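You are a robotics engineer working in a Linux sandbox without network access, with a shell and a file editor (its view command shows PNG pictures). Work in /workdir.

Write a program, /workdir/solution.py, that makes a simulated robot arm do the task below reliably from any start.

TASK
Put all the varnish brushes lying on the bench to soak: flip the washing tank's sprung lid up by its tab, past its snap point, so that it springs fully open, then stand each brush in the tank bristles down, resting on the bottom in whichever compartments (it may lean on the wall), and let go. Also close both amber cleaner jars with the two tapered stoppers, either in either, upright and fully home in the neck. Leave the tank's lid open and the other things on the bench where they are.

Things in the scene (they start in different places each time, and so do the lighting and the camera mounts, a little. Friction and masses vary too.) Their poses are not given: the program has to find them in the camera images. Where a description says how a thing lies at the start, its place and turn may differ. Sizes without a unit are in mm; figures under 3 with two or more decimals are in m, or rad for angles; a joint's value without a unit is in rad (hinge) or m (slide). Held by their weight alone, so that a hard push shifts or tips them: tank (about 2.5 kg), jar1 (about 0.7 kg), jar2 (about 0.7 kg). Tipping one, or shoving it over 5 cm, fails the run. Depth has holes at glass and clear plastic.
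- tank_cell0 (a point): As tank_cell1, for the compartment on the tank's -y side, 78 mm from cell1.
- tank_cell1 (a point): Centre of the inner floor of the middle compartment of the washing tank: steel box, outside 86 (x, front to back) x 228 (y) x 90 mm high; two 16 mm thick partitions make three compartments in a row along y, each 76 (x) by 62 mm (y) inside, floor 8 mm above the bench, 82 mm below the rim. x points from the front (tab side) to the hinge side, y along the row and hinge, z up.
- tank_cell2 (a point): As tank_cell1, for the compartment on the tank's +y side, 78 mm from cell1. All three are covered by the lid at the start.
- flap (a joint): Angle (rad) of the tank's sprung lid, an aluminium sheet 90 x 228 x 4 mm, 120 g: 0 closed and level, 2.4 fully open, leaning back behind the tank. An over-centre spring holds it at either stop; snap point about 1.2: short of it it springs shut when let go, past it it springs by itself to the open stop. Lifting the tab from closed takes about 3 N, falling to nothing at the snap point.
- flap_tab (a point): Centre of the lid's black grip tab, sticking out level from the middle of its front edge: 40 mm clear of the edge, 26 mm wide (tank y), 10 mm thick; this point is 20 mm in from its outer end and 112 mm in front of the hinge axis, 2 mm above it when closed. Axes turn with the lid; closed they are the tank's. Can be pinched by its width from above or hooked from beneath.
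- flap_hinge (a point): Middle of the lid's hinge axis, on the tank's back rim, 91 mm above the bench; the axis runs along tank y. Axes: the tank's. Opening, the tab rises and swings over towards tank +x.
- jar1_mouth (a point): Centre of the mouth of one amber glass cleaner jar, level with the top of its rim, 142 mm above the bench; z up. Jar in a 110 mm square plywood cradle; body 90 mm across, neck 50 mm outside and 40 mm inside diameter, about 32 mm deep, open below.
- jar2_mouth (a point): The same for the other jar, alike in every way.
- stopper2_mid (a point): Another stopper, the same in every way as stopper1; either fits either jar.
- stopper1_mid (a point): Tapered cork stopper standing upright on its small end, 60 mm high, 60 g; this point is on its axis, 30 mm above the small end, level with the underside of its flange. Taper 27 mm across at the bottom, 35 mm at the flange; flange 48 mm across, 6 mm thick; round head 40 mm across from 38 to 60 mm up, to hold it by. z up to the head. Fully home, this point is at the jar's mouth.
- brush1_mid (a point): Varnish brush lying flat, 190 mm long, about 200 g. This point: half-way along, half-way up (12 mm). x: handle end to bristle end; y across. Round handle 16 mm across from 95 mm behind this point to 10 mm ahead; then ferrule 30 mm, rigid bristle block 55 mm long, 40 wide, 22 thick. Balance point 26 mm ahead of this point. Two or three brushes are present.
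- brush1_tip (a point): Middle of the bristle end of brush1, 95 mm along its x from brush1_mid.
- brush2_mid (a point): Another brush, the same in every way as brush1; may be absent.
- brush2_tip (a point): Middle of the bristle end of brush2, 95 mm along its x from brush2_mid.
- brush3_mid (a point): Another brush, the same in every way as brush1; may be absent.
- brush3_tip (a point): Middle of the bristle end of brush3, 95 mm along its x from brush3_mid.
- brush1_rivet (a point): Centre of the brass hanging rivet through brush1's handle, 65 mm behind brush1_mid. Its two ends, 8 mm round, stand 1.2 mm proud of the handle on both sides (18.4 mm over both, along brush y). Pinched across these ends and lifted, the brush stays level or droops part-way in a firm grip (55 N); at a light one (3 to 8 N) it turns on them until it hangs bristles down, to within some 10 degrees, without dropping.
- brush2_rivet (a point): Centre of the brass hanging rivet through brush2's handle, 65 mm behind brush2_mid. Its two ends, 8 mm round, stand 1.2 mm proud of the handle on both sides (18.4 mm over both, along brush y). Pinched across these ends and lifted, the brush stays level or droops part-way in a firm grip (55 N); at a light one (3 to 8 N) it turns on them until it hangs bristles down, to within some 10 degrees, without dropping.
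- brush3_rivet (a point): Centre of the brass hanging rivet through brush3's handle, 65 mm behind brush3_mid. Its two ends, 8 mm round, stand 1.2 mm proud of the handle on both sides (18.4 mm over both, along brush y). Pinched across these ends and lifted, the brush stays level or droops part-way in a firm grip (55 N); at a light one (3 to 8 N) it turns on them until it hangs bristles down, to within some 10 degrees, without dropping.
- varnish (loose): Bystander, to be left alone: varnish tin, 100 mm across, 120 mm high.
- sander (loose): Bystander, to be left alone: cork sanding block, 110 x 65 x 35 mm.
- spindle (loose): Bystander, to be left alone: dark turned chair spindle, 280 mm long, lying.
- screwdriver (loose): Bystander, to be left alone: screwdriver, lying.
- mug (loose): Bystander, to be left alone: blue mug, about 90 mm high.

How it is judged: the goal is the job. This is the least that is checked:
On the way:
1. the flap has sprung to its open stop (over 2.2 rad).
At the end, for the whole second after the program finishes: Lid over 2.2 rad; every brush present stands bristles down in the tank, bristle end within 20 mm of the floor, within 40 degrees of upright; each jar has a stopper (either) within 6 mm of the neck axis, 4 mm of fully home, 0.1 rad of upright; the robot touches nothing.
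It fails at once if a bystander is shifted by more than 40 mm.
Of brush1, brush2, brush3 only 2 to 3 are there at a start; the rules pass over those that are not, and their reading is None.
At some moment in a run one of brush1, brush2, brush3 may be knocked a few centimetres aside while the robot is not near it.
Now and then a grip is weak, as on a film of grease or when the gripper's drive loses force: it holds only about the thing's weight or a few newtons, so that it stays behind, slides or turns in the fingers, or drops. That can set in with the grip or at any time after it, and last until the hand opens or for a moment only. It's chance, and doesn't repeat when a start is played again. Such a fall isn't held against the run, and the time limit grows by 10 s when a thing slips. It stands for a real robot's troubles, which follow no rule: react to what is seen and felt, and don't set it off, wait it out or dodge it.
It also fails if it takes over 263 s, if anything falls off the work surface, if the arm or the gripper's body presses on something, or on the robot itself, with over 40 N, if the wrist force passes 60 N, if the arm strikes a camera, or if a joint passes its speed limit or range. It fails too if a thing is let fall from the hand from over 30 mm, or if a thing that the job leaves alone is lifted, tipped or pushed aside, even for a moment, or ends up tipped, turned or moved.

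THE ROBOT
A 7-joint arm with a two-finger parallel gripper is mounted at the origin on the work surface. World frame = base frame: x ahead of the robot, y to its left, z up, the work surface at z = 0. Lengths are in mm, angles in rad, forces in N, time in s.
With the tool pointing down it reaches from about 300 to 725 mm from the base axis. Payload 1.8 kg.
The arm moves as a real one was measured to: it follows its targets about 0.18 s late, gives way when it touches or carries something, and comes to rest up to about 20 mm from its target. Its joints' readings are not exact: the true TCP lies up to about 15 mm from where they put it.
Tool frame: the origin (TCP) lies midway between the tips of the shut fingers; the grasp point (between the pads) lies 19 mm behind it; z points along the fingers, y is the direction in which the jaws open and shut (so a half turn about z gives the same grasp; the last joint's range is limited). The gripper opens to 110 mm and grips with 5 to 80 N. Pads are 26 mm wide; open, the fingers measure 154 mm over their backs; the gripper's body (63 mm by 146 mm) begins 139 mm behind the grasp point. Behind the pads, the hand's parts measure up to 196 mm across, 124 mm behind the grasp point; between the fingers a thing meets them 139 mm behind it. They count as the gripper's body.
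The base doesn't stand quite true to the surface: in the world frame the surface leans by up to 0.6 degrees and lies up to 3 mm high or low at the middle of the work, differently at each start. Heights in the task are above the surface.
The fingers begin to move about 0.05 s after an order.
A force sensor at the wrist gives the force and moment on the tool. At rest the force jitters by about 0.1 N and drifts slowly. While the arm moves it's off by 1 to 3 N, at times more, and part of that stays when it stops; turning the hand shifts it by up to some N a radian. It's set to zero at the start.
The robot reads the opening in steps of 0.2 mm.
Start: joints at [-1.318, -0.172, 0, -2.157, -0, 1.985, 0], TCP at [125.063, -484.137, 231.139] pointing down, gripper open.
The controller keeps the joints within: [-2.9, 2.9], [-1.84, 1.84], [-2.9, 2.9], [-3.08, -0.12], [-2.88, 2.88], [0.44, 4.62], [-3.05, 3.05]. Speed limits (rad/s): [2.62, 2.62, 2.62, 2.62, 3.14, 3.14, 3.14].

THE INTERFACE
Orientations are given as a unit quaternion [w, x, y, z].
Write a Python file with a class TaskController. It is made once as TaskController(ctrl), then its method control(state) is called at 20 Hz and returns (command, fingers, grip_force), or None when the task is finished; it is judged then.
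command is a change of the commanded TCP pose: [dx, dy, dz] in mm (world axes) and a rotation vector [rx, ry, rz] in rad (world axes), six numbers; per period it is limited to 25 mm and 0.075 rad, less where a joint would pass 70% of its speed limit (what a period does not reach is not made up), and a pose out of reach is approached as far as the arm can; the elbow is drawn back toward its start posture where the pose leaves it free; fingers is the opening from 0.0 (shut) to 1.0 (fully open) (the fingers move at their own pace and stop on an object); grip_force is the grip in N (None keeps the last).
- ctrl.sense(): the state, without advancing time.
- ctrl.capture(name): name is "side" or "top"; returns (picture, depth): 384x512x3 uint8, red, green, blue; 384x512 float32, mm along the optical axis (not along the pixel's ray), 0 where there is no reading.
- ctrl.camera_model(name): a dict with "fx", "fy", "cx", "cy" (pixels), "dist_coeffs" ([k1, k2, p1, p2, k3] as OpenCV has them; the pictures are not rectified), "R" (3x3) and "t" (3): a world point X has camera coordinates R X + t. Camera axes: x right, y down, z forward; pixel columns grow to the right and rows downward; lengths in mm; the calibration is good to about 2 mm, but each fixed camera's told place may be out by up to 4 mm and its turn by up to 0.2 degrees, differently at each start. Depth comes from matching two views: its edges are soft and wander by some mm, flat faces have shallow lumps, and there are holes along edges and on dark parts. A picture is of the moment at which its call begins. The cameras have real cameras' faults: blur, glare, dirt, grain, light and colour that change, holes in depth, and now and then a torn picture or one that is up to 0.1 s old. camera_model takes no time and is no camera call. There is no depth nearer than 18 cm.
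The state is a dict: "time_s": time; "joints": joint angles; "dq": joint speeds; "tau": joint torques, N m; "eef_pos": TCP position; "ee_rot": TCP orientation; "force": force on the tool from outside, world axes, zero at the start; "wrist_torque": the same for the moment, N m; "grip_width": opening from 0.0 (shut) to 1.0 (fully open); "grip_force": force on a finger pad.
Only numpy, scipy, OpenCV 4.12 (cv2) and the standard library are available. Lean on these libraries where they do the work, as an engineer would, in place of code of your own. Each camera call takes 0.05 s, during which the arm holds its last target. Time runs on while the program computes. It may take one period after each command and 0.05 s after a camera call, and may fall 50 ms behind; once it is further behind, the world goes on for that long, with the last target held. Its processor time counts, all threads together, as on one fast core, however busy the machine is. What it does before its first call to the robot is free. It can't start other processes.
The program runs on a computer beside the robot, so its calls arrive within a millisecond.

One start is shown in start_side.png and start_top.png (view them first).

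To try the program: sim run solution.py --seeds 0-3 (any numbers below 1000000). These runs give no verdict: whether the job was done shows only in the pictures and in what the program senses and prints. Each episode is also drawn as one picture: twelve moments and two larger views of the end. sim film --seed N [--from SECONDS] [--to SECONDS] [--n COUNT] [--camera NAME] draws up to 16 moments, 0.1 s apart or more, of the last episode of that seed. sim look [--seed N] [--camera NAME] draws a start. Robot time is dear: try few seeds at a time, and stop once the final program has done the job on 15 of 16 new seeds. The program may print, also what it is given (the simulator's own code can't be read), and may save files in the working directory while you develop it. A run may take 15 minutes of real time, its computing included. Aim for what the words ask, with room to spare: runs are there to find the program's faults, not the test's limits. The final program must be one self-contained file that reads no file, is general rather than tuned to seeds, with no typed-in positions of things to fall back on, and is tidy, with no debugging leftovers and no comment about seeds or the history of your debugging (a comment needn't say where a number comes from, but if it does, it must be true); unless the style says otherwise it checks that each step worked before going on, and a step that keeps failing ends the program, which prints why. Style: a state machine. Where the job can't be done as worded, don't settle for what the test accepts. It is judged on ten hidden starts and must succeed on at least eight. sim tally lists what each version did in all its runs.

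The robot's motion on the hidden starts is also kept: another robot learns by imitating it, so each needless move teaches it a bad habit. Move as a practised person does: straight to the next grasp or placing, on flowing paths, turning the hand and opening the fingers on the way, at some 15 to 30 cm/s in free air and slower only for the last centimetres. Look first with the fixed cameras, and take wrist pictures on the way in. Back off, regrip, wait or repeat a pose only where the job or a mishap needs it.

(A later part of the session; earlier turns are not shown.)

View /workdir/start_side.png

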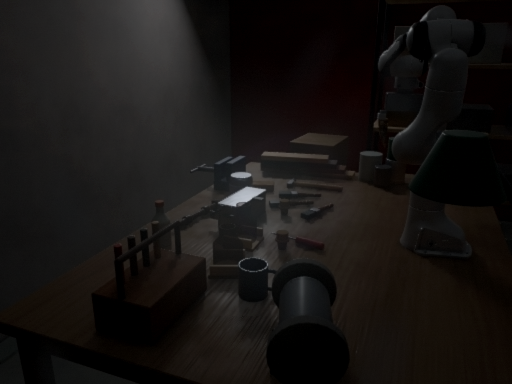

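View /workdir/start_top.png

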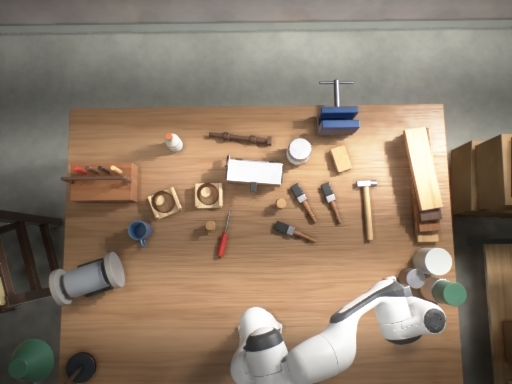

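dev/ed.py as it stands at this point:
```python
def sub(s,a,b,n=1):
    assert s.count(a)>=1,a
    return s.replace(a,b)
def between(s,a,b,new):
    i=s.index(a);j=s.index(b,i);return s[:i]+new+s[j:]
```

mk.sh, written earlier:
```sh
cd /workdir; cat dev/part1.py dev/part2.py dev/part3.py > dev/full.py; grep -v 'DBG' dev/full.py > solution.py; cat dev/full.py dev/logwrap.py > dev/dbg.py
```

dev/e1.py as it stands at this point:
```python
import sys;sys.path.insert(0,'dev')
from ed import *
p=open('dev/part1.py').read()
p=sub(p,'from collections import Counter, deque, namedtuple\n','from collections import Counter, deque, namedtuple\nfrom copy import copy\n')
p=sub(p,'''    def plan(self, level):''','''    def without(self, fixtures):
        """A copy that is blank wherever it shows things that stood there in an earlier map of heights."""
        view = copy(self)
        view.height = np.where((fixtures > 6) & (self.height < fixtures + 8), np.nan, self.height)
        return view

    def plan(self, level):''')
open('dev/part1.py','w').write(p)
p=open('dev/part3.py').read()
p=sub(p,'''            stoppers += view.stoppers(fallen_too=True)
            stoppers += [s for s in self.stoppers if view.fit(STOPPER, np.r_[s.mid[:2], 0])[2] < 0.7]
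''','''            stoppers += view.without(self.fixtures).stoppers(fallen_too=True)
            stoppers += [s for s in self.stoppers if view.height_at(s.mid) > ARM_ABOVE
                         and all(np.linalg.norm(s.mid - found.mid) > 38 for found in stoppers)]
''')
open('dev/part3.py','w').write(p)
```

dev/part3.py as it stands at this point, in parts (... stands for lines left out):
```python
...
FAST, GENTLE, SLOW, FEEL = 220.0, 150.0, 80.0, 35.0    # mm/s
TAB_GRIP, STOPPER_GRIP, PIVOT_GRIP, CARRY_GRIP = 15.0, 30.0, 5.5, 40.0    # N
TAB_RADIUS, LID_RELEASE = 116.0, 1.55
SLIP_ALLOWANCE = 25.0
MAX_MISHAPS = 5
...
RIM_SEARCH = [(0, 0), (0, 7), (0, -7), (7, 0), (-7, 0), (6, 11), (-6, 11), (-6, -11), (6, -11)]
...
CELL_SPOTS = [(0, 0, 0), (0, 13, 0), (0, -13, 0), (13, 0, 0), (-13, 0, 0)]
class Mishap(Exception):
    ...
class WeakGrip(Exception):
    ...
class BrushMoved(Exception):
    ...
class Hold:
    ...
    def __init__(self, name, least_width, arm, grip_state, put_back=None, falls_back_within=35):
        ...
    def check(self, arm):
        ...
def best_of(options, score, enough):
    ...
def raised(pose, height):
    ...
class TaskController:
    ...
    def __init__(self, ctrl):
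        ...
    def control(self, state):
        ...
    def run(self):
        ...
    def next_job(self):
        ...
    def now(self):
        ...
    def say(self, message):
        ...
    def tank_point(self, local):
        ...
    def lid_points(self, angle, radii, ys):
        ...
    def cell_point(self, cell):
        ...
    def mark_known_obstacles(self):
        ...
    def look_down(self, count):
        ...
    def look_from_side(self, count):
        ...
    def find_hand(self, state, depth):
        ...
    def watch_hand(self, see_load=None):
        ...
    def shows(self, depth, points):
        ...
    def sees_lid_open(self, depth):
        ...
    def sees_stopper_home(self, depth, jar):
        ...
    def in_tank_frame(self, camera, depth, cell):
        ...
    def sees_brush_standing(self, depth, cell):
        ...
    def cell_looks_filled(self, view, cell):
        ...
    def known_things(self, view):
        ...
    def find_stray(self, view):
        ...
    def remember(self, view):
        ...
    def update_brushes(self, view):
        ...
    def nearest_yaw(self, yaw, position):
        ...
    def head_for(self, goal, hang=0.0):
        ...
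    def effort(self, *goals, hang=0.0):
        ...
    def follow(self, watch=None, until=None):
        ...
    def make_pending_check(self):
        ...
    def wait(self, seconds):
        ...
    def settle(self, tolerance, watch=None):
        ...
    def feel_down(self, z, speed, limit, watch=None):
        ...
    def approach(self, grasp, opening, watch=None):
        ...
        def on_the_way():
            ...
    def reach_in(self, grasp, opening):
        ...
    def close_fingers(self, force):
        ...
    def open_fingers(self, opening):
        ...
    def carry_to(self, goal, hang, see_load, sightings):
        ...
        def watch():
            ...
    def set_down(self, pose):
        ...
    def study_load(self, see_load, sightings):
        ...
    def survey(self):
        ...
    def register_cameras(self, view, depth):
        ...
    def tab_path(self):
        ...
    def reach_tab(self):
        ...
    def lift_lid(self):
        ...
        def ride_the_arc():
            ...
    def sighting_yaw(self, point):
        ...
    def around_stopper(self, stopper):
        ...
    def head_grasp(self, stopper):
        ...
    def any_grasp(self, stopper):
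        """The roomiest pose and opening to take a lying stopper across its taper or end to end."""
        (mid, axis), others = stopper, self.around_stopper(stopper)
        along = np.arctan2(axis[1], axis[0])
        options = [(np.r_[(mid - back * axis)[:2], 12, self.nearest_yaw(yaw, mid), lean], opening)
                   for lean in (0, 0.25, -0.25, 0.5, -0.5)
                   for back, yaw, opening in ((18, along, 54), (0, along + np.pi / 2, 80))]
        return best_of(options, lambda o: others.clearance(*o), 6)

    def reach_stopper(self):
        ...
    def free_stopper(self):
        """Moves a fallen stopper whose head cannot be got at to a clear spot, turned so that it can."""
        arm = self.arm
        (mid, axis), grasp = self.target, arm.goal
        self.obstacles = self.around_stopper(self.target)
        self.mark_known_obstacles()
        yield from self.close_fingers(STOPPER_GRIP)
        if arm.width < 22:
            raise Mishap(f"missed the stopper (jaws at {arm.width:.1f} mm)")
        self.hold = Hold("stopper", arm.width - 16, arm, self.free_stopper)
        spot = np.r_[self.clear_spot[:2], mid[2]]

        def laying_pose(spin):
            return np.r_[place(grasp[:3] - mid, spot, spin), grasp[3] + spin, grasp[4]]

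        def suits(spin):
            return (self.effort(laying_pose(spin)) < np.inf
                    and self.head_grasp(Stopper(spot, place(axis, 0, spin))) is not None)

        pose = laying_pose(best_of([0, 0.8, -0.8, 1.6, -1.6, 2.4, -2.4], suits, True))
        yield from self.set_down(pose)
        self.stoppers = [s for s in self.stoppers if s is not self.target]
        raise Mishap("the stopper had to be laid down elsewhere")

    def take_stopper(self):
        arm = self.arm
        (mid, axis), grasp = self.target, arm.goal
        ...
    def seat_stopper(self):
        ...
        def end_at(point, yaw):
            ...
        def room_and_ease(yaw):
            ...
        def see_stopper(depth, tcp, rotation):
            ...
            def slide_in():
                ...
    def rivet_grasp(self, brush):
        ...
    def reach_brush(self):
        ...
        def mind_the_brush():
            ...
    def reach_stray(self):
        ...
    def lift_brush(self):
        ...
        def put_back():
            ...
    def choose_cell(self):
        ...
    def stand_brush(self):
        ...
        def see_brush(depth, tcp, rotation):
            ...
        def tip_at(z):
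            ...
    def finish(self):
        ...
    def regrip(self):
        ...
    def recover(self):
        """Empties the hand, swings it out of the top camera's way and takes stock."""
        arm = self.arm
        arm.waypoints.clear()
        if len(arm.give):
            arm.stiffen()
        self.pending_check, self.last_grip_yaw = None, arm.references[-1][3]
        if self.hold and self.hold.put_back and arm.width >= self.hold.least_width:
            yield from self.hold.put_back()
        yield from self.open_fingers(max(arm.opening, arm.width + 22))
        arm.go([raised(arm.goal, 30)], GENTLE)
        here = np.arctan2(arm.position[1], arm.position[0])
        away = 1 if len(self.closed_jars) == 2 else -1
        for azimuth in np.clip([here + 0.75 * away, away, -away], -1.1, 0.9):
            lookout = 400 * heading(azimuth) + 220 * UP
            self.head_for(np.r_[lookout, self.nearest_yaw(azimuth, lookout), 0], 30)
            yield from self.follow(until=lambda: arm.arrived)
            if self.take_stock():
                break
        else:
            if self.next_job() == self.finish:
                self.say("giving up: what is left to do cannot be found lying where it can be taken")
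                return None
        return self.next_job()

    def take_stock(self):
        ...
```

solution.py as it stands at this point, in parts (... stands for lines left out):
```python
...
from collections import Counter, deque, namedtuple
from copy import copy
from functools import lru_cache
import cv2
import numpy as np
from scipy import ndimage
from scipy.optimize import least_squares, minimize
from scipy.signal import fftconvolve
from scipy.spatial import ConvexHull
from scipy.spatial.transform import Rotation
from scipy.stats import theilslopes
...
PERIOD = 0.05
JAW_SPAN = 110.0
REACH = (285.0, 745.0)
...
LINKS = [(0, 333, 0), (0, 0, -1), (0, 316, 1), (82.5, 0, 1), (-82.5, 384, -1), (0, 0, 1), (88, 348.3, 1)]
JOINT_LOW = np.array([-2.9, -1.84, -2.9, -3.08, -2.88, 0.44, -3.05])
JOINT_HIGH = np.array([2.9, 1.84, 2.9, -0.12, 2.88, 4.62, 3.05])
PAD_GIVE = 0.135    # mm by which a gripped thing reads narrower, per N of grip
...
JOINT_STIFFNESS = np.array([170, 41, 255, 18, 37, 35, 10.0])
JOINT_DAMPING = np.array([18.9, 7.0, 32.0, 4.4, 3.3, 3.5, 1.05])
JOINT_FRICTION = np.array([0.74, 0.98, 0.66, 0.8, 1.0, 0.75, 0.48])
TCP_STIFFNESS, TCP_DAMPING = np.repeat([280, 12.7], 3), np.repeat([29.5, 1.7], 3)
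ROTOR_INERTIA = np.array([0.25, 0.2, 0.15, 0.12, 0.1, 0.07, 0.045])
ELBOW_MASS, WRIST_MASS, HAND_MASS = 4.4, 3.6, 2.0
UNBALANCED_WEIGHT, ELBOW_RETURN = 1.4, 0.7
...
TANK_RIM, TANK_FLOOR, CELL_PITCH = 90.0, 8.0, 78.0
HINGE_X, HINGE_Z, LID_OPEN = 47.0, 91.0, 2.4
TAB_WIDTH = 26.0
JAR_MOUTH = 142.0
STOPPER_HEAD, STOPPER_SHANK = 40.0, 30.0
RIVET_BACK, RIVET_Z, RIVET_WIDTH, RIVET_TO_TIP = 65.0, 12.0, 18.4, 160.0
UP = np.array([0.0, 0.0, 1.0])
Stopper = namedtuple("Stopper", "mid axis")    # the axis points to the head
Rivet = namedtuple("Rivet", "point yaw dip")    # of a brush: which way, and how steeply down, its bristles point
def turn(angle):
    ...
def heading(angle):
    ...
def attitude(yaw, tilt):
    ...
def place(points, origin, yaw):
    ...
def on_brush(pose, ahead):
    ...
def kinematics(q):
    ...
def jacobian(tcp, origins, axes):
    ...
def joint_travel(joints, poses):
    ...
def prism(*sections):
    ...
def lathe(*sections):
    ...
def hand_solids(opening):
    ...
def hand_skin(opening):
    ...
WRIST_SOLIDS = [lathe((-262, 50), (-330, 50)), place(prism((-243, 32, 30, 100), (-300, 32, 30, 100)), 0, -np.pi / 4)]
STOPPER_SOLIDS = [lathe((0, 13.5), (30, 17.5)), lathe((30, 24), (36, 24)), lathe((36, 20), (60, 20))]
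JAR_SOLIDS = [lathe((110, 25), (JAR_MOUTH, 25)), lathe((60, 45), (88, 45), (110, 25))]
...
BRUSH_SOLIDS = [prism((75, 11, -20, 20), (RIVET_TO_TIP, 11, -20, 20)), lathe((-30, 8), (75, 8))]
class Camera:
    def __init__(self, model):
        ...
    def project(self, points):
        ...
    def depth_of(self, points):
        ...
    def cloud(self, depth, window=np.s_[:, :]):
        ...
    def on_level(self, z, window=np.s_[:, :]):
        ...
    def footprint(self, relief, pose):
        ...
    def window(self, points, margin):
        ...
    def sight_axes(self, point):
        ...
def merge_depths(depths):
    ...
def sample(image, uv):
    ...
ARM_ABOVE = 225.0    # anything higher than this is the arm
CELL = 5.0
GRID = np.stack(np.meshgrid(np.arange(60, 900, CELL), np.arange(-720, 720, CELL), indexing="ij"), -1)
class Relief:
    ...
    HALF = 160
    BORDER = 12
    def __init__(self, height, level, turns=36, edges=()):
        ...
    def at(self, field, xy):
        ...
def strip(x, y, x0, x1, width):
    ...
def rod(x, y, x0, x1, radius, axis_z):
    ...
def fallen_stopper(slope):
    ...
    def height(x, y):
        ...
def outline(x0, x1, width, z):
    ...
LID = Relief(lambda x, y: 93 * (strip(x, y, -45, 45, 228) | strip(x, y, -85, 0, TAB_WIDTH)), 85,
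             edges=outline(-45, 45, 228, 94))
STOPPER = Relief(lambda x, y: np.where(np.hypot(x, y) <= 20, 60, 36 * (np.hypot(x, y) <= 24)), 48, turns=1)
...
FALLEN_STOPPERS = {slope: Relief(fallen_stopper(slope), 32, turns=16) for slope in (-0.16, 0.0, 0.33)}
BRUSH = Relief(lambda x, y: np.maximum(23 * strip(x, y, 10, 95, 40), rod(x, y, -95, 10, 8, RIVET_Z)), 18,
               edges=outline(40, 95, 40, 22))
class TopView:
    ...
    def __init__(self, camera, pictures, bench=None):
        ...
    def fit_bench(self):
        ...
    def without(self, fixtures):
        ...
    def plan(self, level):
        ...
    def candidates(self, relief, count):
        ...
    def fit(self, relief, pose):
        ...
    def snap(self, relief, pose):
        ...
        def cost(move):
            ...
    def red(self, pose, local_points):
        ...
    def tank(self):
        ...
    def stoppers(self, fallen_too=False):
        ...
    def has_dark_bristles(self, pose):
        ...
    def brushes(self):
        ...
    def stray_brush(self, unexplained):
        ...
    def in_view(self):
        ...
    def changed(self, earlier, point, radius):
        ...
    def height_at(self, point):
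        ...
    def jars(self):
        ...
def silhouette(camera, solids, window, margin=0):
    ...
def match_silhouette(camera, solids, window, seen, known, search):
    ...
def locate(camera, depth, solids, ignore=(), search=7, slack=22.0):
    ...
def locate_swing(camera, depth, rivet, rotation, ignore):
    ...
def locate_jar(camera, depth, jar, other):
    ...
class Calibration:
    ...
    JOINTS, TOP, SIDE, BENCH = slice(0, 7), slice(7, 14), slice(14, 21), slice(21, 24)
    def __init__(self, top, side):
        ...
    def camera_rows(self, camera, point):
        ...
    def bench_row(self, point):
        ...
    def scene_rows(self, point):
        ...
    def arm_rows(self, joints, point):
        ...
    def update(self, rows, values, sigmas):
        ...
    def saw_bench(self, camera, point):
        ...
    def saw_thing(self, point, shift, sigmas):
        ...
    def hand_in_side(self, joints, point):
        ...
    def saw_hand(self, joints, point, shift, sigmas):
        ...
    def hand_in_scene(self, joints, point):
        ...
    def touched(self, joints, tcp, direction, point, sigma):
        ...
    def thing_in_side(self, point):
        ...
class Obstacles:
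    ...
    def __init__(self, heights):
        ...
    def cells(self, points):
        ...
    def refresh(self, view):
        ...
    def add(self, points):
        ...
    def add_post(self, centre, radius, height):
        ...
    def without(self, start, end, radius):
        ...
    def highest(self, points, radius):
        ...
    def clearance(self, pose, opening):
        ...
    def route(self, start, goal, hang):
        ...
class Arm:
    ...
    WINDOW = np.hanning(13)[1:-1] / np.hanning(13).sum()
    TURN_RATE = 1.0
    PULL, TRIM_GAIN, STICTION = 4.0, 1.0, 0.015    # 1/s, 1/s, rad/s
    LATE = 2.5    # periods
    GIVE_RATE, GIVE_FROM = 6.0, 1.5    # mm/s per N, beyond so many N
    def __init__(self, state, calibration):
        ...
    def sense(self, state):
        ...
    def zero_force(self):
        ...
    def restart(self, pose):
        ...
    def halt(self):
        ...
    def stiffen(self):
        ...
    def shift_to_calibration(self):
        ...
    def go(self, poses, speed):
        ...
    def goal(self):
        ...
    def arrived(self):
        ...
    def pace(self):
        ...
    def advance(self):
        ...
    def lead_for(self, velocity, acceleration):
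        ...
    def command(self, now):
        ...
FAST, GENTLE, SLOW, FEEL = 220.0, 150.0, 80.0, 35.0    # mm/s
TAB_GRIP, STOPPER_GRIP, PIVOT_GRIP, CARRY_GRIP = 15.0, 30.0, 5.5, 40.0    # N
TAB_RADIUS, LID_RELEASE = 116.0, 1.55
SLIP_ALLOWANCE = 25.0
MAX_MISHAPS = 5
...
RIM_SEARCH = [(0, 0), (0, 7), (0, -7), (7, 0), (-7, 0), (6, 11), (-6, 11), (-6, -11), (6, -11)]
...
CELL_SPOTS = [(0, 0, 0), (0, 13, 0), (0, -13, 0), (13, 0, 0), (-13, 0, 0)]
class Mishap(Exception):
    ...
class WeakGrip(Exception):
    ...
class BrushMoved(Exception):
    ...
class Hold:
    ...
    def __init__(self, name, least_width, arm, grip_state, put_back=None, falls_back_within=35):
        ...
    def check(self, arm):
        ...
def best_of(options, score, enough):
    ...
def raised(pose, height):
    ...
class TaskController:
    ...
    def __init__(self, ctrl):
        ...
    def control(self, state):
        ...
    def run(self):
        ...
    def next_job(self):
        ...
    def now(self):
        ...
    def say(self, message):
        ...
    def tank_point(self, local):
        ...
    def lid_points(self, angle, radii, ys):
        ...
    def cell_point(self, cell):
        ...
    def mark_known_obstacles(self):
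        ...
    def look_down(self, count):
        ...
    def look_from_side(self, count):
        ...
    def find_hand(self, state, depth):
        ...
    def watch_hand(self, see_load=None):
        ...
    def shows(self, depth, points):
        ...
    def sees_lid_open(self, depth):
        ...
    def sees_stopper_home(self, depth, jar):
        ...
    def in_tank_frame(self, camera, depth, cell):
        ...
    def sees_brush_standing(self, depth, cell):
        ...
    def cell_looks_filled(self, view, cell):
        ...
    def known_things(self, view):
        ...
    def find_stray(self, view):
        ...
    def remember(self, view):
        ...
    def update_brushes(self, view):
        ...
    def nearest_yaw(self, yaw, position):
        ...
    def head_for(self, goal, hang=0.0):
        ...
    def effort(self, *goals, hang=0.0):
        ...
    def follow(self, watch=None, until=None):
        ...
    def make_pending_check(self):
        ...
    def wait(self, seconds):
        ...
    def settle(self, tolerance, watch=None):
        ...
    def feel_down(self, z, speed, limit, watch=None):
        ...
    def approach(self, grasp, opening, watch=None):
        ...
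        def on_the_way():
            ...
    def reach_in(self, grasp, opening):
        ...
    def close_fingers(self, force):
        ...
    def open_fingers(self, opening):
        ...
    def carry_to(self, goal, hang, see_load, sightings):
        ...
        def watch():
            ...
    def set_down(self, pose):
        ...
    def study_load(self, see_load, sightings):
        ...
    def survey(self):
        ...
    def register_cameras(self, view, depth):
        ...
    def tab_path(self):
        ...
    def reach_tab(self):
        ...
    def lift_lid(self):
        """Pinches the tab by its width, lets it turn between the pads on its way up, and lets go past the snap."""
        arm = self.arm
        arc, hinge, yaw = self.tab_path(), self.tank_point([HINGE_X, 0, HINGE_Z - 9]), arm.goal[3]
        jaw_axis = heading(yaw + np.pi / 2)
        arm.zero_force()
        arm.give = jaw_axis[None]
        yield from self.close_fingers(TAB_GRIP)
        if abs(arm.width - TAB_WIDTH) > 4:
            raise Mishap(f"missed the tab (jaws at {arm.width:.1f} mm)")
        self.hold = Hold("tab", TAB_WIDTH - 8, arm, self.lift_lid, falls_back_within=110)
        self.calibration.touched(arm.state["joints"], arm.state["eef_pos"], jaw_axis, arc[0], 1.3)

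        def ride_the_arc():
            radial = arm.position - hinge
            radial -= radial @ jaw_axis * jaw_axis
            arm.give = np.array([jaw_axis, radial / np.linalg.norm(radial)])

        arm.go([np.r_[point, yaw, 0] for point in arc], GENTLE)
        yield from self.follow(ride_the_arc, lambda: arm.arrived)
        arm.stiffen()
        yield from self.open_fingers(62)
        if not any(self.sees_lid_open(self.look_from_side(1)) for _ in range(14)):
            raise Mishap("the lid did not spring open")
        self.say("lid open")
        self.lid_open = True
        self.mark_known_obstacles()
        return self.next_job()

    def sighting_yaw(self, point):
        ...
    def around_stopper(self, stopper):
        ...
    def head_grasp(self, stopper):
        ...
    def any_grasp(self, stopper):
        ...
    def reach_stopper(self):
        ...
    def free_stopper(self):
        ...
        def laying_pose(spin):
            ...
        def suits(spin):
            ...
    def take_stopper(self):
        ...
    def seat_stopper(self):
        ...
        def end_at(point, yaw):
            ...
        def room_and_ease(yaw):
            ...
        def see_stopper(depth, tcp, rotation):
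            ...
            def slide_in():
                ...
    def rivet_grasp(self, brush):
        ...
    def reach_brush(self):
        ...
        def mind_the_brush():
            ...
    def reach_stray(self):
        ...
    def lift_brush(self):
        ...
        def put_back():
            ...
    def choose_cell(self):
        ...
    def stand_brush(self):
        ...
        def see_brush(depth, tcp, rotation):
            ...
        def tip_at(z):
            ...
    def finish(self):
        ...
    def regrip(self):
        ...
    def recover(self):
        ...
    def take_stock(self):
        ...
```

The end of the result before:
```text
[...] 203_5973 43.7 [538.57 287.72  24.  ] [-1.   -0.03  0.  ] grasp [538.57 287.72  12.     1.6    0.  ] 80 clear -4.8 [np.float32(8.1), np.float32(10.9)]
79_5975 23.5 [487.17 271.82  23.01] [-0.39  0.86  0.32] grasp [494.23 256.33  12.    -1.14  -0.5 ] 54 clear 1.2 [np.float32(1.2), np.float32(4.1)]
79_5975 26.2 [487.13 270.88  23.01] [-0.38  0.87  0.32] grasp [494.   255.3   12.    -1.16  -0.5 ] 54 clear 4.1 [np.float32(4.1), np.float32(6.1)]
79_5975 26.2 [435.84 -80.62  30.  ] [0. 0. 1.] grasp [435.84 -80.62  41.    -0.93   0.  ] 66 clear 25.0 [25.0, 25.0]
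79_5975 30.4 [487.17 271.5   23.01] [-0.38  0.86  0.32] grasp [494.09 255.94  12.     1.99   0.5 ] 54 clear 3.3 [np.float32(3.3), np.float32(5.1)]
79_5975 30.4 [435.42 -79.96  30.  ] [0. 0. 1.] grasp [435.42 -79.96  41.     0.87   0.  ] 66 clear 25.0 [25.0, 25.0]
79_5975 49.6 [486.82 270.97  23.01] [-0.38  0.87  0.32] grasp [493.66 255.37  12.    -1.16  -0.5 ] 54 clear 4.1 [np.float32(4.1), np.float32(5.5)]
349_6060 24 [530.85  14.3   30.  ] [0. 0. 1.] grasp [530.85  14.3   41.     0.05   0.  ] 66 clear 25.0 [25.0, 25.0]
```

```bash
cd /workdir && cat > dev/e3.py <<'E'
import sys;sys.path.insert(0,'dev')
from ed import *
p=open('dev/part3.py').read()
p=sub(p,'[:2], 12, self.nearest_yaw(yaw, mid), lean]','[:2], 8, self.nearest_yaw(yaw, mid), lean]')
p=sub(p,'arm, self.free_stopper)','arm, self.free_stopper, lambda: self.set_down(grasp))')
p=sub(p,'''        pose = laying_pose(best_of([0, 0.8, -0.8, 1.6, -1.6, 2.4, -2.4], suits, True))
        yield from self.set_down(pose)
''','''        yield from self.set_down(laying_pose(best_of([0, 0.8, -0.8, 1.6, -1.6, 2.4, -2.4], suits, True)))
        yield from self.open_fingers(arm.width + 26)
''')
p=sub(p,'''        yield from self.open_fingers(max(arm.opening, arm.width + 22))
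''','''        if arm.opening == 0:
            yield from self.open_fingers(arm.width + 22)
''')
open('dev/part3.py','w').write(p)
E
python dev/e3.py; sh dev/mk.sh; sim run dev/drop.py --seeds 7-8 2>&1 | grep -v 'DBG stopper\|DBG swing' | cut -c1-200
```

```text
seed 7: ran (82.58 s, 2.17 s of it while the program computed)
  peaks (forces smoothed over 0.04 s; joint_speed as a share of its limit): {'wrist_N': 16.1, 'joint_speed': 0.66}
  printed:
    key 203_5973
      0.05 s  found 1 tank, 2 jars, 2 stoppers, 2 brushes
       touch surprise -2.1 [0.1 1.  0. ]
       DROP tab 6.6 [599. 127. 159.]
      7.05 s  lift_lid: lost hold of the tab
     10.10 s  DBG stray None
     10.10 s  lid shut, 0 jars closed, 0 brushes standing; to pick up: 2 stoppers, 2 brushes
       touch surprise -0.5 [0.1 1.  0. ]
     16.07 s  lid open
       DROP stopper 20.625 [519. 303. 208.]
     20.82 s  the stopper slid in the fingers
     21.07 s  seat_stopper: lost hold of the stopper
     24.18 s  DBG stray None
     24.18 s  lid open, 0 jars closed, 0 brushes standing; to pick up: 1 stoppers, 2 brushes
     26.97 s  DBG stray None
     26.97 s  lid open, 0 jars closed, 0 brushes standing; to pick up: 2 stoppers, 2 brushes
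     35.03 s  DBG depth 28.8 pos [  1.3  -2.1 -28.8] F [-1.4 -1.6  5.6]
     35.18 s  stopper seated
     36.48 s  DBG home 0 [1.9 4.7 2.6]
     42.27 s  free_stopper: the stopper had to be laid down elsewhere
     44.67 s  DBG home 0 [0.6 2.3 2.4]
     44.67 s  DBG stray None
     44.67 s  lid open, 1 jars closed, 0 brushes standing; to pick up: 1 stoppers, 2 brushes
     52.88 s  DBG depth 4.0 pos [-0.5  1.5 -4.1] F [-2.3 -1.1  4.5]
     52.88 s  the stopper landed on the rim
     54.03 s  DBG depth 3.3 pos [ 2.7 -3.1 -3.3] F [-0.8  0.3  4.8]
     54.03 s  the stopper landed on the rim
     55.13 s  DBG depth 3.1 pos [-1.6  7.3 -3.2] F [-1.9 -1.8  4.5]
     55.13 s  the stopper landed on the rim
     56.98 s  DBG depth 30.8 pos [ -7.2  -0.4 -30.8] F [-0.2 -0.6  4.1]
     57.13 s  stopper seated
     57.13 s  DBG room 25.0 opening 46
     58.13 s  DBG home 1 [1.4 2.7 1.8]
     61.08 s  DBG bench at 1.6 F [-7.  -2.5 14.8] xy [-1.5 -0.8  0.6]
       touch surprise -1.6 [0. 0. 1.]
     61.68 s  DBG brush width 16.4 F [ 0.9 -0.3  2.5]
     63.23 s  DBG blocked {2: array([False, False, False, False, False]), 1: array([False, False, False, False, False]), 0: array([False, False, False, False, False])}
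       DROP brush 64.1833 [627.  -2. 264.]
     64.38 s  the brush slid in the fingers
     64.63 s  stand_brush: lost hold of the brush
     67.93 s  DBG home 0 [1.2 1.1 1.8]
     67.93 s  DBG home 1 [2.  1.9 1.5]
     67.93 s  DBG filled 0 113 64
     67.93 s  DBG handle 0 41
     67.93 s  DBG stray None
     67.93 s  lid open, 2 jars closed, 1 brushes standing; to pick up: 0 stoppers, 1 brushes
     67.93 s  DBG room 25.0 opening 46
     73.02 s  DBG bench at 2.2 F [-0.7  0.1  4.1] xy [1.7 3.4 1.2]
       touch surprise -2.1 [0. 0. 1.]
     73.47 s  DBG brush width 16.2 F [-0.3 -0.6  0.1]
     75.02 s  DBG blocked {1: array([False, False, False, False, False]), 2: array([False, False, False, False, False])}
     79.77 s  DBG brush tip 11.3 F [-0.6  0.5  5.4] tilt -0.17
     79.92 s  brush standing
     81.03 s  DBG home 0 [1.  2.6 2.2]
     81.03 s  DBG home 1 [1.  2.7 2.2]
     81.03 s  DBG handle 0 77
     81.03 s  DBG handle 1 59
     81.03 s  done: lid open, 2 jars closed, 2 brushes in the tank
seed 8: ran (87.54 s, 2.49 s of it while the program computed)
  peaks (forces smoothed over 0.04 s; joint_speed as a share of its limit): {'wrist_N': 13.32, 'joint_speed': 0.47}
  printed:
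    key 79_5975
      0.05 s  found 1 tank, 2 jars, 2 stoppers, 2 brushes
       touch surprise 0.8 [-0.1  1.   0. ]
       DROP tab 6.5917 [612. 114. 159.]
      7.04 s  lift_lid: lost hold of the tab
     10.09 s  DBG stray None
     10.09 s  lid shut, 0 jars closed, 0 brushes standing; to pick up: 2 stoppers, 2 brushes
       touch surprise -0.1 [-0.1  1.   0. ]
     16.19 s  lid open
       DROP stopper 19.9917 [512. 210. 155.]
     20.19 s  the stopper slid in the fingers
     20.49 s  seat_stopper: lost hold of the stopper
     23.54 s  DBG filled 0 92 0
     23.54 s  DBG filled 1 87 0
     23.54 s  DBG filled 2 86 0
     23.54 s  DBG stray None
     23.54 s  lid open, 0 jars closed, 0 brushes standing; to pick up: 2 stoppers, 1 brushes
     26.37 s  DBG stray None
     26.37 s  lid open, 0 jars closed, 0 brushes standing; to pick up: 2 stoppers, 2 brushes
     34.44 s  DBG depth 27.5 pos [  0.   -2.4 -27.5] F [-1.7 -0.9  5.1]
     34.59 s  stopper seated
     36.04 s  DBG home 0 [0.2 2.2 4.1]
     42.14 s  free_stopper: the stopper had to be laid down elsewhere
     44.54 s  DBG home 0 [0.5 1.7 2.3]
     44.54 s  DBG stray None
     44.54 s  lid open, 1 jars closed, 0 brushes standing; to pick up: 1 stoppers, 2 brushes
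     54.01 s  DBG depth 29.8 pos [ -0.6  -0.3 -29.9] F [-0.8 -2.3  5. ]
     54.16 s  stopper seated
     54.16 s  DBG room 25.0 opening 46
     55.15 s  DBG home 1 [-2.4  2.6  0.2]
     59.05 s  DBG bench at 2.6 F [-2.7  2.7  6.4] xy [-0.3  0.4  1.6]
       touch surprise -2.6 [0. 0. 1.]
     59.50 s  DBG brush width 16.7 F [-1.   0.   0.7]
     61.05 s  DBG blocked {2: array([False, False, False, False, False]), 1: array([False, False, False, False, False]), 0: array([False, False, False, False, False])}
       DROP brush 61.7 [463. -72. 205.]
     61.85 s  the brush slid in the fingers
     62.15 s  stand_brush: lost hold of the brush
     65.15 s  DBG home 0 [-0.4  1.   3. ]
     65.15 s  DBG home 1 [-1.5  1.9 -1.1]
     65.15 s  DBG stray None
     65.15 s  lid open, 2 jars closed, 0 brushes standing; to pick up: 0 stoppers, 2 brushes
     65.15 s  DBG room 25.0 opening 46
     68.18 s  DBG bench at 1.0 F [-4.1  0.3 14.3] xy [-0.5  0.5  0. ]
       touch surprise -1.0 [0. 0. 1.]
     68.63 s  DBG brush width 16.7 F [-0.3  1.3  0. ]
     70.18 s  DBG blocked {2: array([False, False, False, False, False]), 1: array([False, False, False, False, False]), 0: array([False, False, False, False, False])}
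     73.73 s  DBG brush tip 10.6 F [-1.  -0.7  5.5] tilt 0.10
     73.88 s  brush standing
     73.88 s  DBG room 25.0 opening 46
     75.00 s  DBG handle 2 47
     78.70 s  DBG bench at 1.5 F [-2.1  4.  11.4] xy [2.4 2.1 0.5]
       touch surprise -1.5 [0. 0. 1.]
     79.15 s  DBG brush width 16.7 F [ 0.7  0.7 -0.4]
     80.70 s  DBG blocked {0: array([False, False, False, False, False]), 1: array([False, False, False, False, False])}
     84.75 s  DBG brush tip 10.0 F [-2.1 -1.3 11.7] tilt -0.01
     84.90 s  brush standing
     86.00 s  DBG home 0 [0.  1.8 4.5]
     86.00 s  DBG home 1 [-2.2  2.1 -0.8]
     86.00 s  DBG handle 0 47
     86.00 s  DBG handle 2 45
     86.00 s  done: lid open, 2 jars closed, 2 brushes in the tank
seed 7 drawn, picture: /workdir/pics/film_30_7.png
seed 8 drawn, picture: /workdir/pics/film_30_8.png
2 run
```

View /workdir/pics/film_30_7.png

```bash
cd /workdir && sim tally | tail -3; python dev/plot.py 79_5975 66 87
```

View /workdir/pics/a.png

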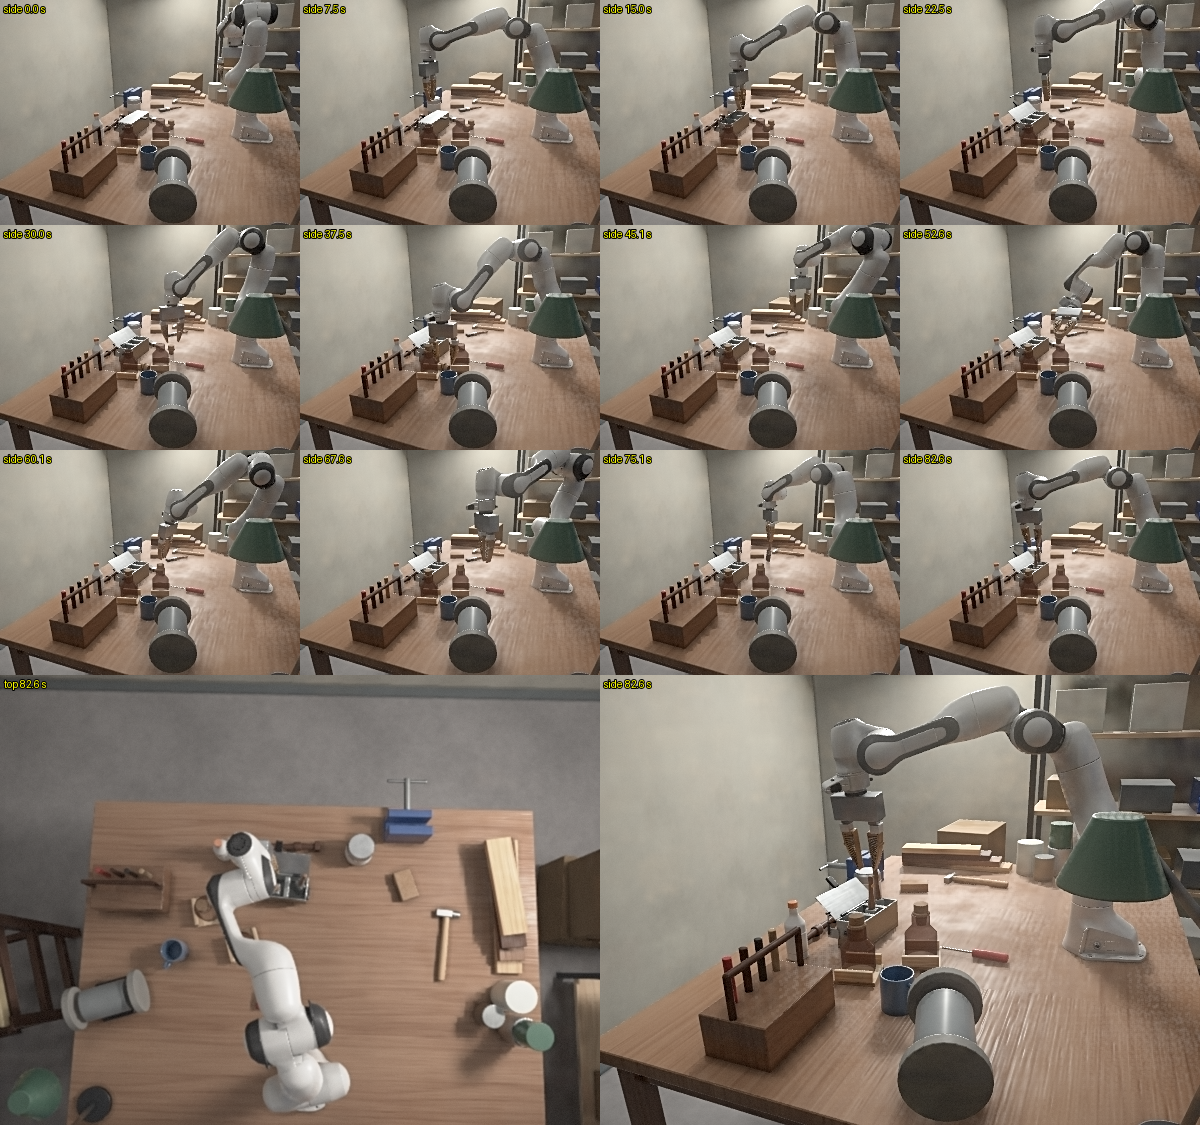

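```text
version 8, dev/drop.py: 4 runs, on seeds 6-9; peak wrist force 24 N, highest fall 82 mm, largest shift of a thing to be left alone 0 mm
version 9, dev/drop.py: 2 runs, on seeds 7-8; peak wrist force 16 N, highest fall 92 mm, largest shift of a thing to be left alone 0 mm
The program as it stands hasn't run.
```

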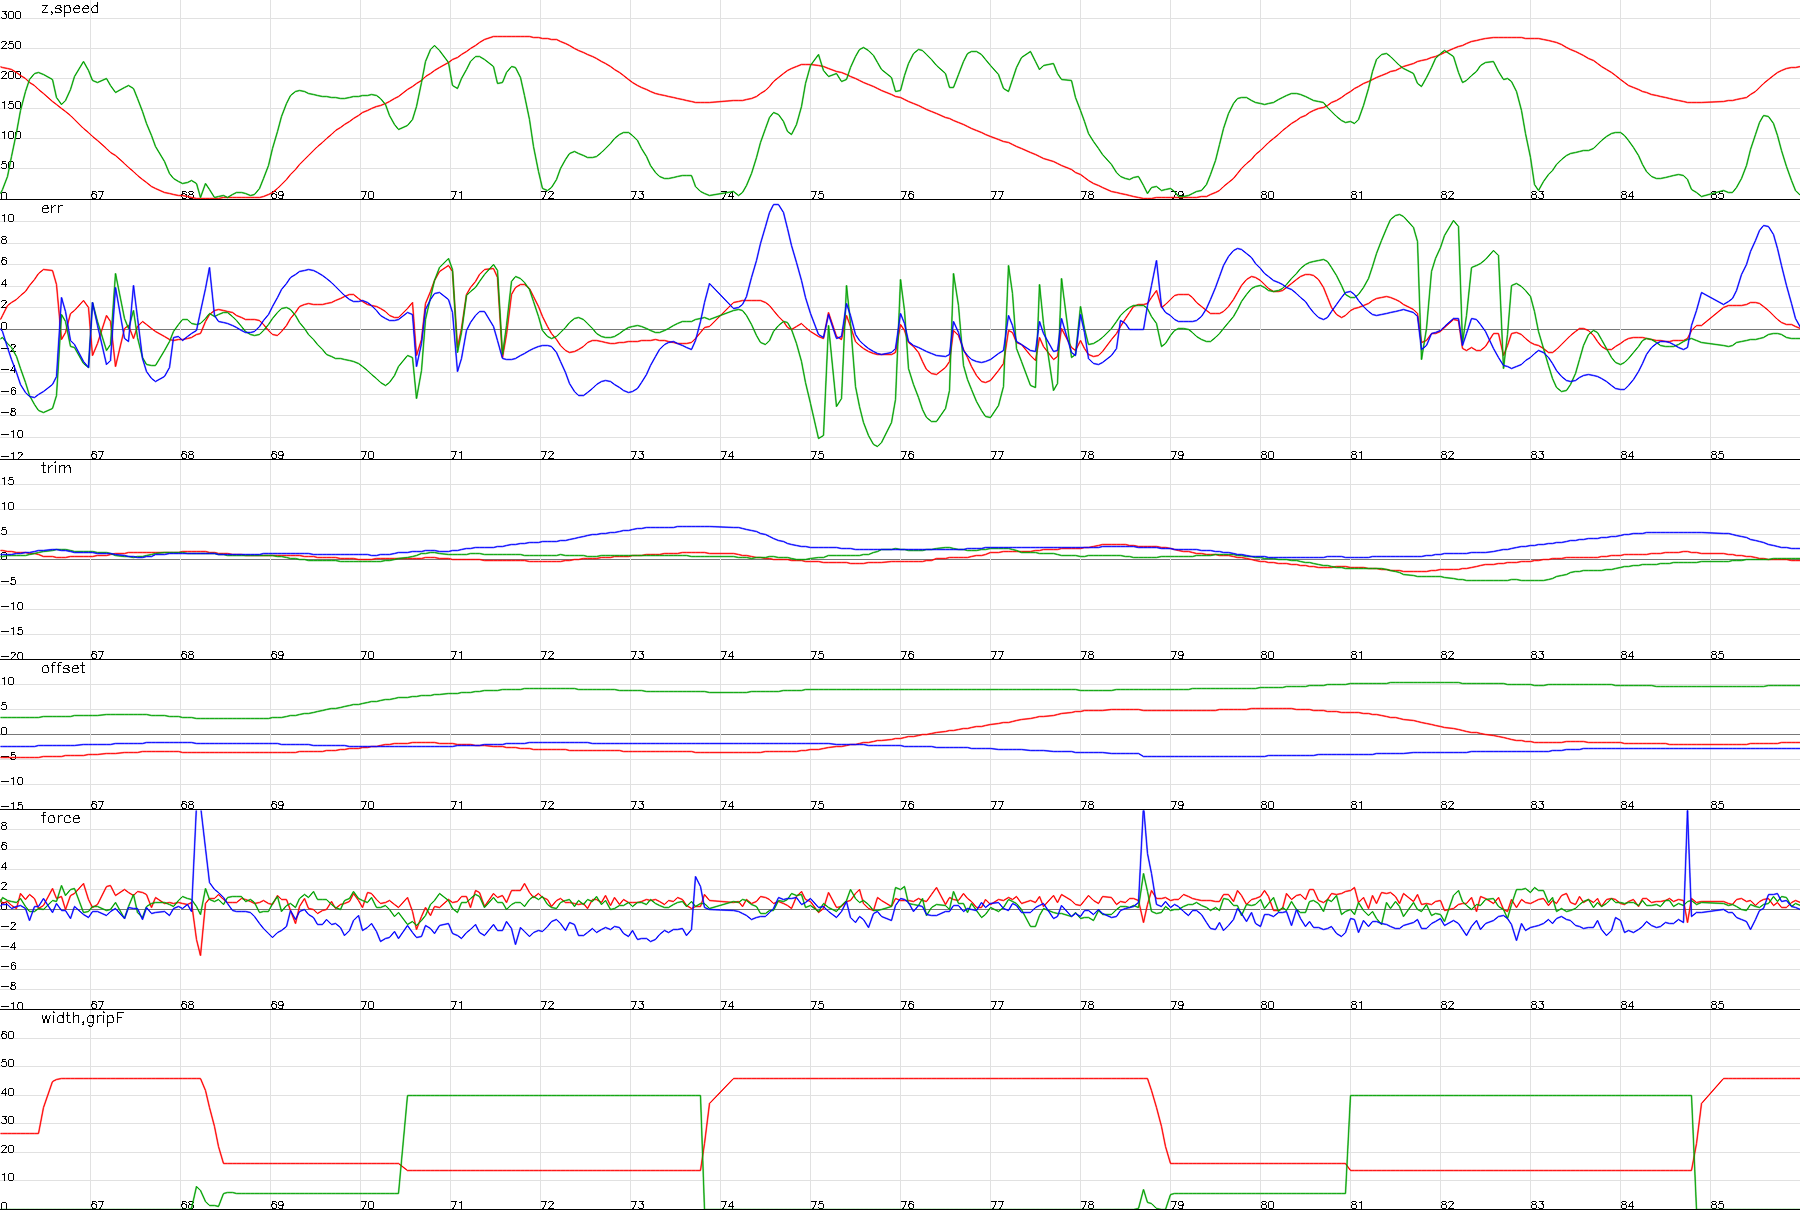

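```bash
cd /workdir && sed -i 's/falls_back_within=110/falls_back_within=130/' dev/part3.py && sh dev/mk.sh && python - <<'E'
import ast,re,collections
s=open('solution.py').read()
for i,l in enumerate(s.split('\n'),1):
    if len(l)>120: print('long',i,len(l))
names=collections.Counter(re.findall(r'[A-Za-z_]\w*',s))
t=ast.parse(s)
d=set()
for n in ast.walk(t):
    if isinstance(n,(ast.FunctionDef,ast.ClassDef)):d.add(n.name)
    if isinstance(n,ast.Name) and isinstance(n.ctx,ast.Store):d.add(n.id)
    if isinstance(n,ast.Attribute) and isinstance(n.ctx,ast.Store):d.add(n.attr)
    if isinstance(n,ast.alias):d.add(n.asname or n.name)
print([x for x in d if names[x]<2])
for f in ast.walk(t):
    if isinstance(f,ast.FunctionDef):
        st={n.id for n in ast.walk(f) if isinstance(n,ast.Name) and isinstance(n.ctx,ast.Store)}|{a.arg for a in f.args.args}
        ld={n.id for n in ast.walk(f) if isinstance(n,ast.Name) and isinstance(n.ctx,ast.Load)}
        if st-ld-{'_','self'}:print(f.name,st-ld)
E
grep -n '#' solution.py | grep -v -- '-----' | cut -c1-170; grep -n -i 'seed\|debug\|dbg' solution.py; sed -n '/def lift_brush/,/def finish/p' solution.py
```

```text
['TaskController']
24:# Robot
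28:# Per joint: link length, link offset, link twist in quarter turns (modified Denavit-Hartenberg).
32:PAD_GIVE = 0.135    # mm by which a gripped thing reads narrower, per N of grip
33:# A spring-and-damper model of the arm under its controller, fitted to recorded motion (SI units).
42:# Things
52:Stopper = namedtuple("Stopper", "mid axis")    # the axis points to the head
53:Rivet = namedtuple("Rivet", "point yaw dip")    # of a brush: which way, and how steeply down, its bristles point
146:# What lies above the modelled part of the hand: the last link and its handgrip.
150:# The brush in a frame at its rivet: y along the rivet, z towards the bristles.
214:ARM_ABOVE = 225.0    # anything higher than this is the arm
240:        # Sharp colour edges, as points with their normals.
273:# A fallen stopper rests on its flange alone, or on the flange and either end.
345:        # A neighbour that rises beside the thing says little against it.
438:        # The ridge of the patch is the brush's upper side.
528:        grown = (1.0 * filled + ndimage.binary_dilation(filled)) / 2    # edges lose about half a pixel to holes
577:        camera = [2.5] * 3 + [0.002] * 3 + [0.004]    # place, turn, depth scale
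710:    PULL, TRIM_GAIN, STICTION = 4.0, 1.0, 0.015    # 1/s, 1/s, rad/s
711:    LATE = 2.5    # periods
712:    GIVE_RATE, GIVE_FROM = 6.0, 1.5    # mm/s per N, beyond so many N
719:        self.give = np.zeros((0, 3))    # directions in which the hand yields to force
831:        # What the controller would cut off is kept for the next period.
841:FAST, GENTLE, SLOW, FEEL = 220.0, 150.0, 80.0, 35.0    # mm/s
842:TAB_GRIP, STOPPER_GRIP, PIVOT_GRIP, CARRY_GRIP = 15.0, 30.0, 5.5, 40.0    # N
846:# Where to try next, across and along the side camera's line of sight, when a stopper lands on the rim.
848:# Places for a brush in a compartment, in the tank's axes.
923:        self.stoppers, self.brushes = [], []    # those still to be picked up
924:        self.stray = None    # the Rivet of a dropped brush that does not lie flat
925:        self.clear_spot = None    # where a stopper stood
929:        self.fixtures = None    # the heights in each pixel at the start, less the stoppers and brushes
930:        self.ground = None    # the latest heights that the top camera saw in each pixel
932:        self.load, self.load_tilt = np.zeros(3), 0.0    # how the held thing sits in the tool frame
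933:        self.pending_check = None    # (place, test, complaint), made once the hand has moved out of the way
1018:            smear = 0.03 * abs(self.side.sight_axes(centre) @ self.arm.velocity)    # the picture may be a little old
1083:        known = (self.known_things(view) & (view.height < 65)) | ((x > 40) & (x < 165) & (abs(y) < 135))    # the lid
1406:        self.load = to_tool.apply(mid - STOPPER_SHANK * axis - arm.position) * (1, 0, 1)    # the small end
1451:                    if abs(tilt) > 0.1:    # taken lying, it may sit askew: the neck can turn it in a light grip
1553:        self.load = np.array([0, 0, 1.5 - RIVET_Z])    # the rivet
1554:        self.load_tilt = 0.13 * np.cos(yaw - start[3]) * (dip < 1.4)    # friction keeps the brush short of plumb
1563:            free.reverse()    # the far end first, so as not to pass over handles
    def lift_brush(self):
        """Pinches the rivet lightly and swings it up over the bristle end, which stays where it lies."""
        arm = self.arm
        (rivet, yaw, dip), start = self.target, arm.goal
        yield from self.close_fingers(PIVOT_GRIP)
        if not 13 < arm.width < RIVET_WIDTH + 2:
            raise Mishap(f"missed the rivet (jaws at {arm.width:.1f} mm)")

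        tip = rivet + RIVET_TO_TIP * (np.cos(dip) * heading(yaw) - np.sin(dip) * UP)
        arc = [start + np.r_[tip - rivet - RIVET_TO_TIP * (np.cos(a) * heading(yaw) - np.sin(a) * UP), 0, 0]
               for a in np.linspace(dip, max(dip, 1.45), 13)]

        def put_back():
            self.head_for(raised(arc[-1], 10), RIVET_TO_TIP)
            yield from self.follow()
            arm.grip = PIVOT_GRIP
            arm.go(arc[:0:-1] + [raised(start, 5)], SLOW)
            yield from self.settle(6.0)

        self.hold = Hold("brush", 9, arm, self.lift_brush, put_back)
        lay_there = self.obstacles.without(rivet - 30 * np.cos(dip) * heading(yaw), tip, 27)
        self.obstacles = lay_there if dip == 0 or dip > 1.4 else self.obstacles
        self.load = np.array([0, 0, 1.5 - RIVET_Z])    # the rivet
        self.load_tilt = 0.13 * np.cos(yaw - start[3]) * (dip < 1.4)    # friction keeps the brush short of plumb
        arm.go(arc + [raised(arc[-1], 25)], 170)
        yield from self.follow()
        return self.stand_brush

    def choose_cell(self):
        """A free compartment and the places to try in it, as far as possible clear of leaning handles."""
        free = [c for c in range(3) if c not in self.filled_cells]
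        if self.brushes:
            free.reverse()    # the far end first, so as not to pass over handles
        spots = {c: place(CELL_SPOTS, self.cell_point(c), self.tank[2]) for c in free}
        blocked = {c: self.obstacles.highest(spots[c], 18) > TANK_RIM + 25 for c in free}
        cell = min(free, key=lambda c: (blocked[c][0], blocked[c].all()))
        return cell, spots[cell][np.argsort(blocked[cell], kind="stable")]

    def stand_brush(self):
        """Grips firmly, leans the hand so that the brush is plumb, and lowers it onto the tank's floor."""
        arm = self.arm
        cell, spots = self.choose_cell()
        floor = spots[0]
        yaw = self.nearest_yaw(self.tank[2] + np.pi / 2, floor)
        hang = RIVET_TO_TIP + self.load[2]
        sightings = deque(maxlen=5)

        def see_brush(depth, tcp, rotation):
            swing = locate_swing(self.side, depth, tcp + rotation.apply(self.load), rotation, self.glass)
            if swing is not None:
                sightings.append(swing)
                self.load_tilt = np.median(sightings)

        def tip_at(z):
            tilt = -np.clip(self.load_tilt, -0.6, 0.6)
            return np.r_[floor[:2] - attitude(yaw, tilt).apply(self.load)[:2], z + hang, yaw, tilt]

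        self.head_for(tip_at(TANK_RIM + 28), hang)
        yield from self.follow(until=lambda: arm.position[2] > hang + 20 or arm.arrived)
        arm.grip = CARRY_GRIP
        arm.waypoints.clear()
        yield from self.carry_to(lambda: tip_at(TANK_RIM + 28), hang, see_brush, sightings)
        for floor in spots:
            if abs(self.load_tilt) > 0.7:
                raise Mishap("the brush does not hang bristles down")
            arm.go([tip_at(TANK_RIM + 20), tip_at(TANK_RIM + 10)], SLOW)
            yield from self.follow()
            arm.zero_force()
            arm.go([tip_at(TANK_RIM - 15)], SLOW)
            arm.go([tip_at(TANK_FLOOR + 22)], 110)
            yield from self.feel_down(TANK_FLOOR + hang - 14, FEEL, 3.5)
            if arm.position[2] - hang < TANK_FLOOR + 38:
                break
            self.say("the brush caught on the way in")
            arm.go([raised(arm.goal, 35)], SLOW)
            yield from self.settle(5.0)
            yield from self.study_load(see_brush, sightings)
        else:
            raise Mishap("the brush will not go into the tank")

        yield from self.open_fingers(46)
        self.say("brush standing")
        self.filled_cells.add(cell)
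        self.update_brushes(self.look_down(2))
        self.pending_check = (arm.position, lambda d: self.sees_brush_standing(d, cell), "the brush is not standing")
        arm.go([raised(arm.goal, 60)], GENTLE)
        return self.next_job()

    def finish(self):
```

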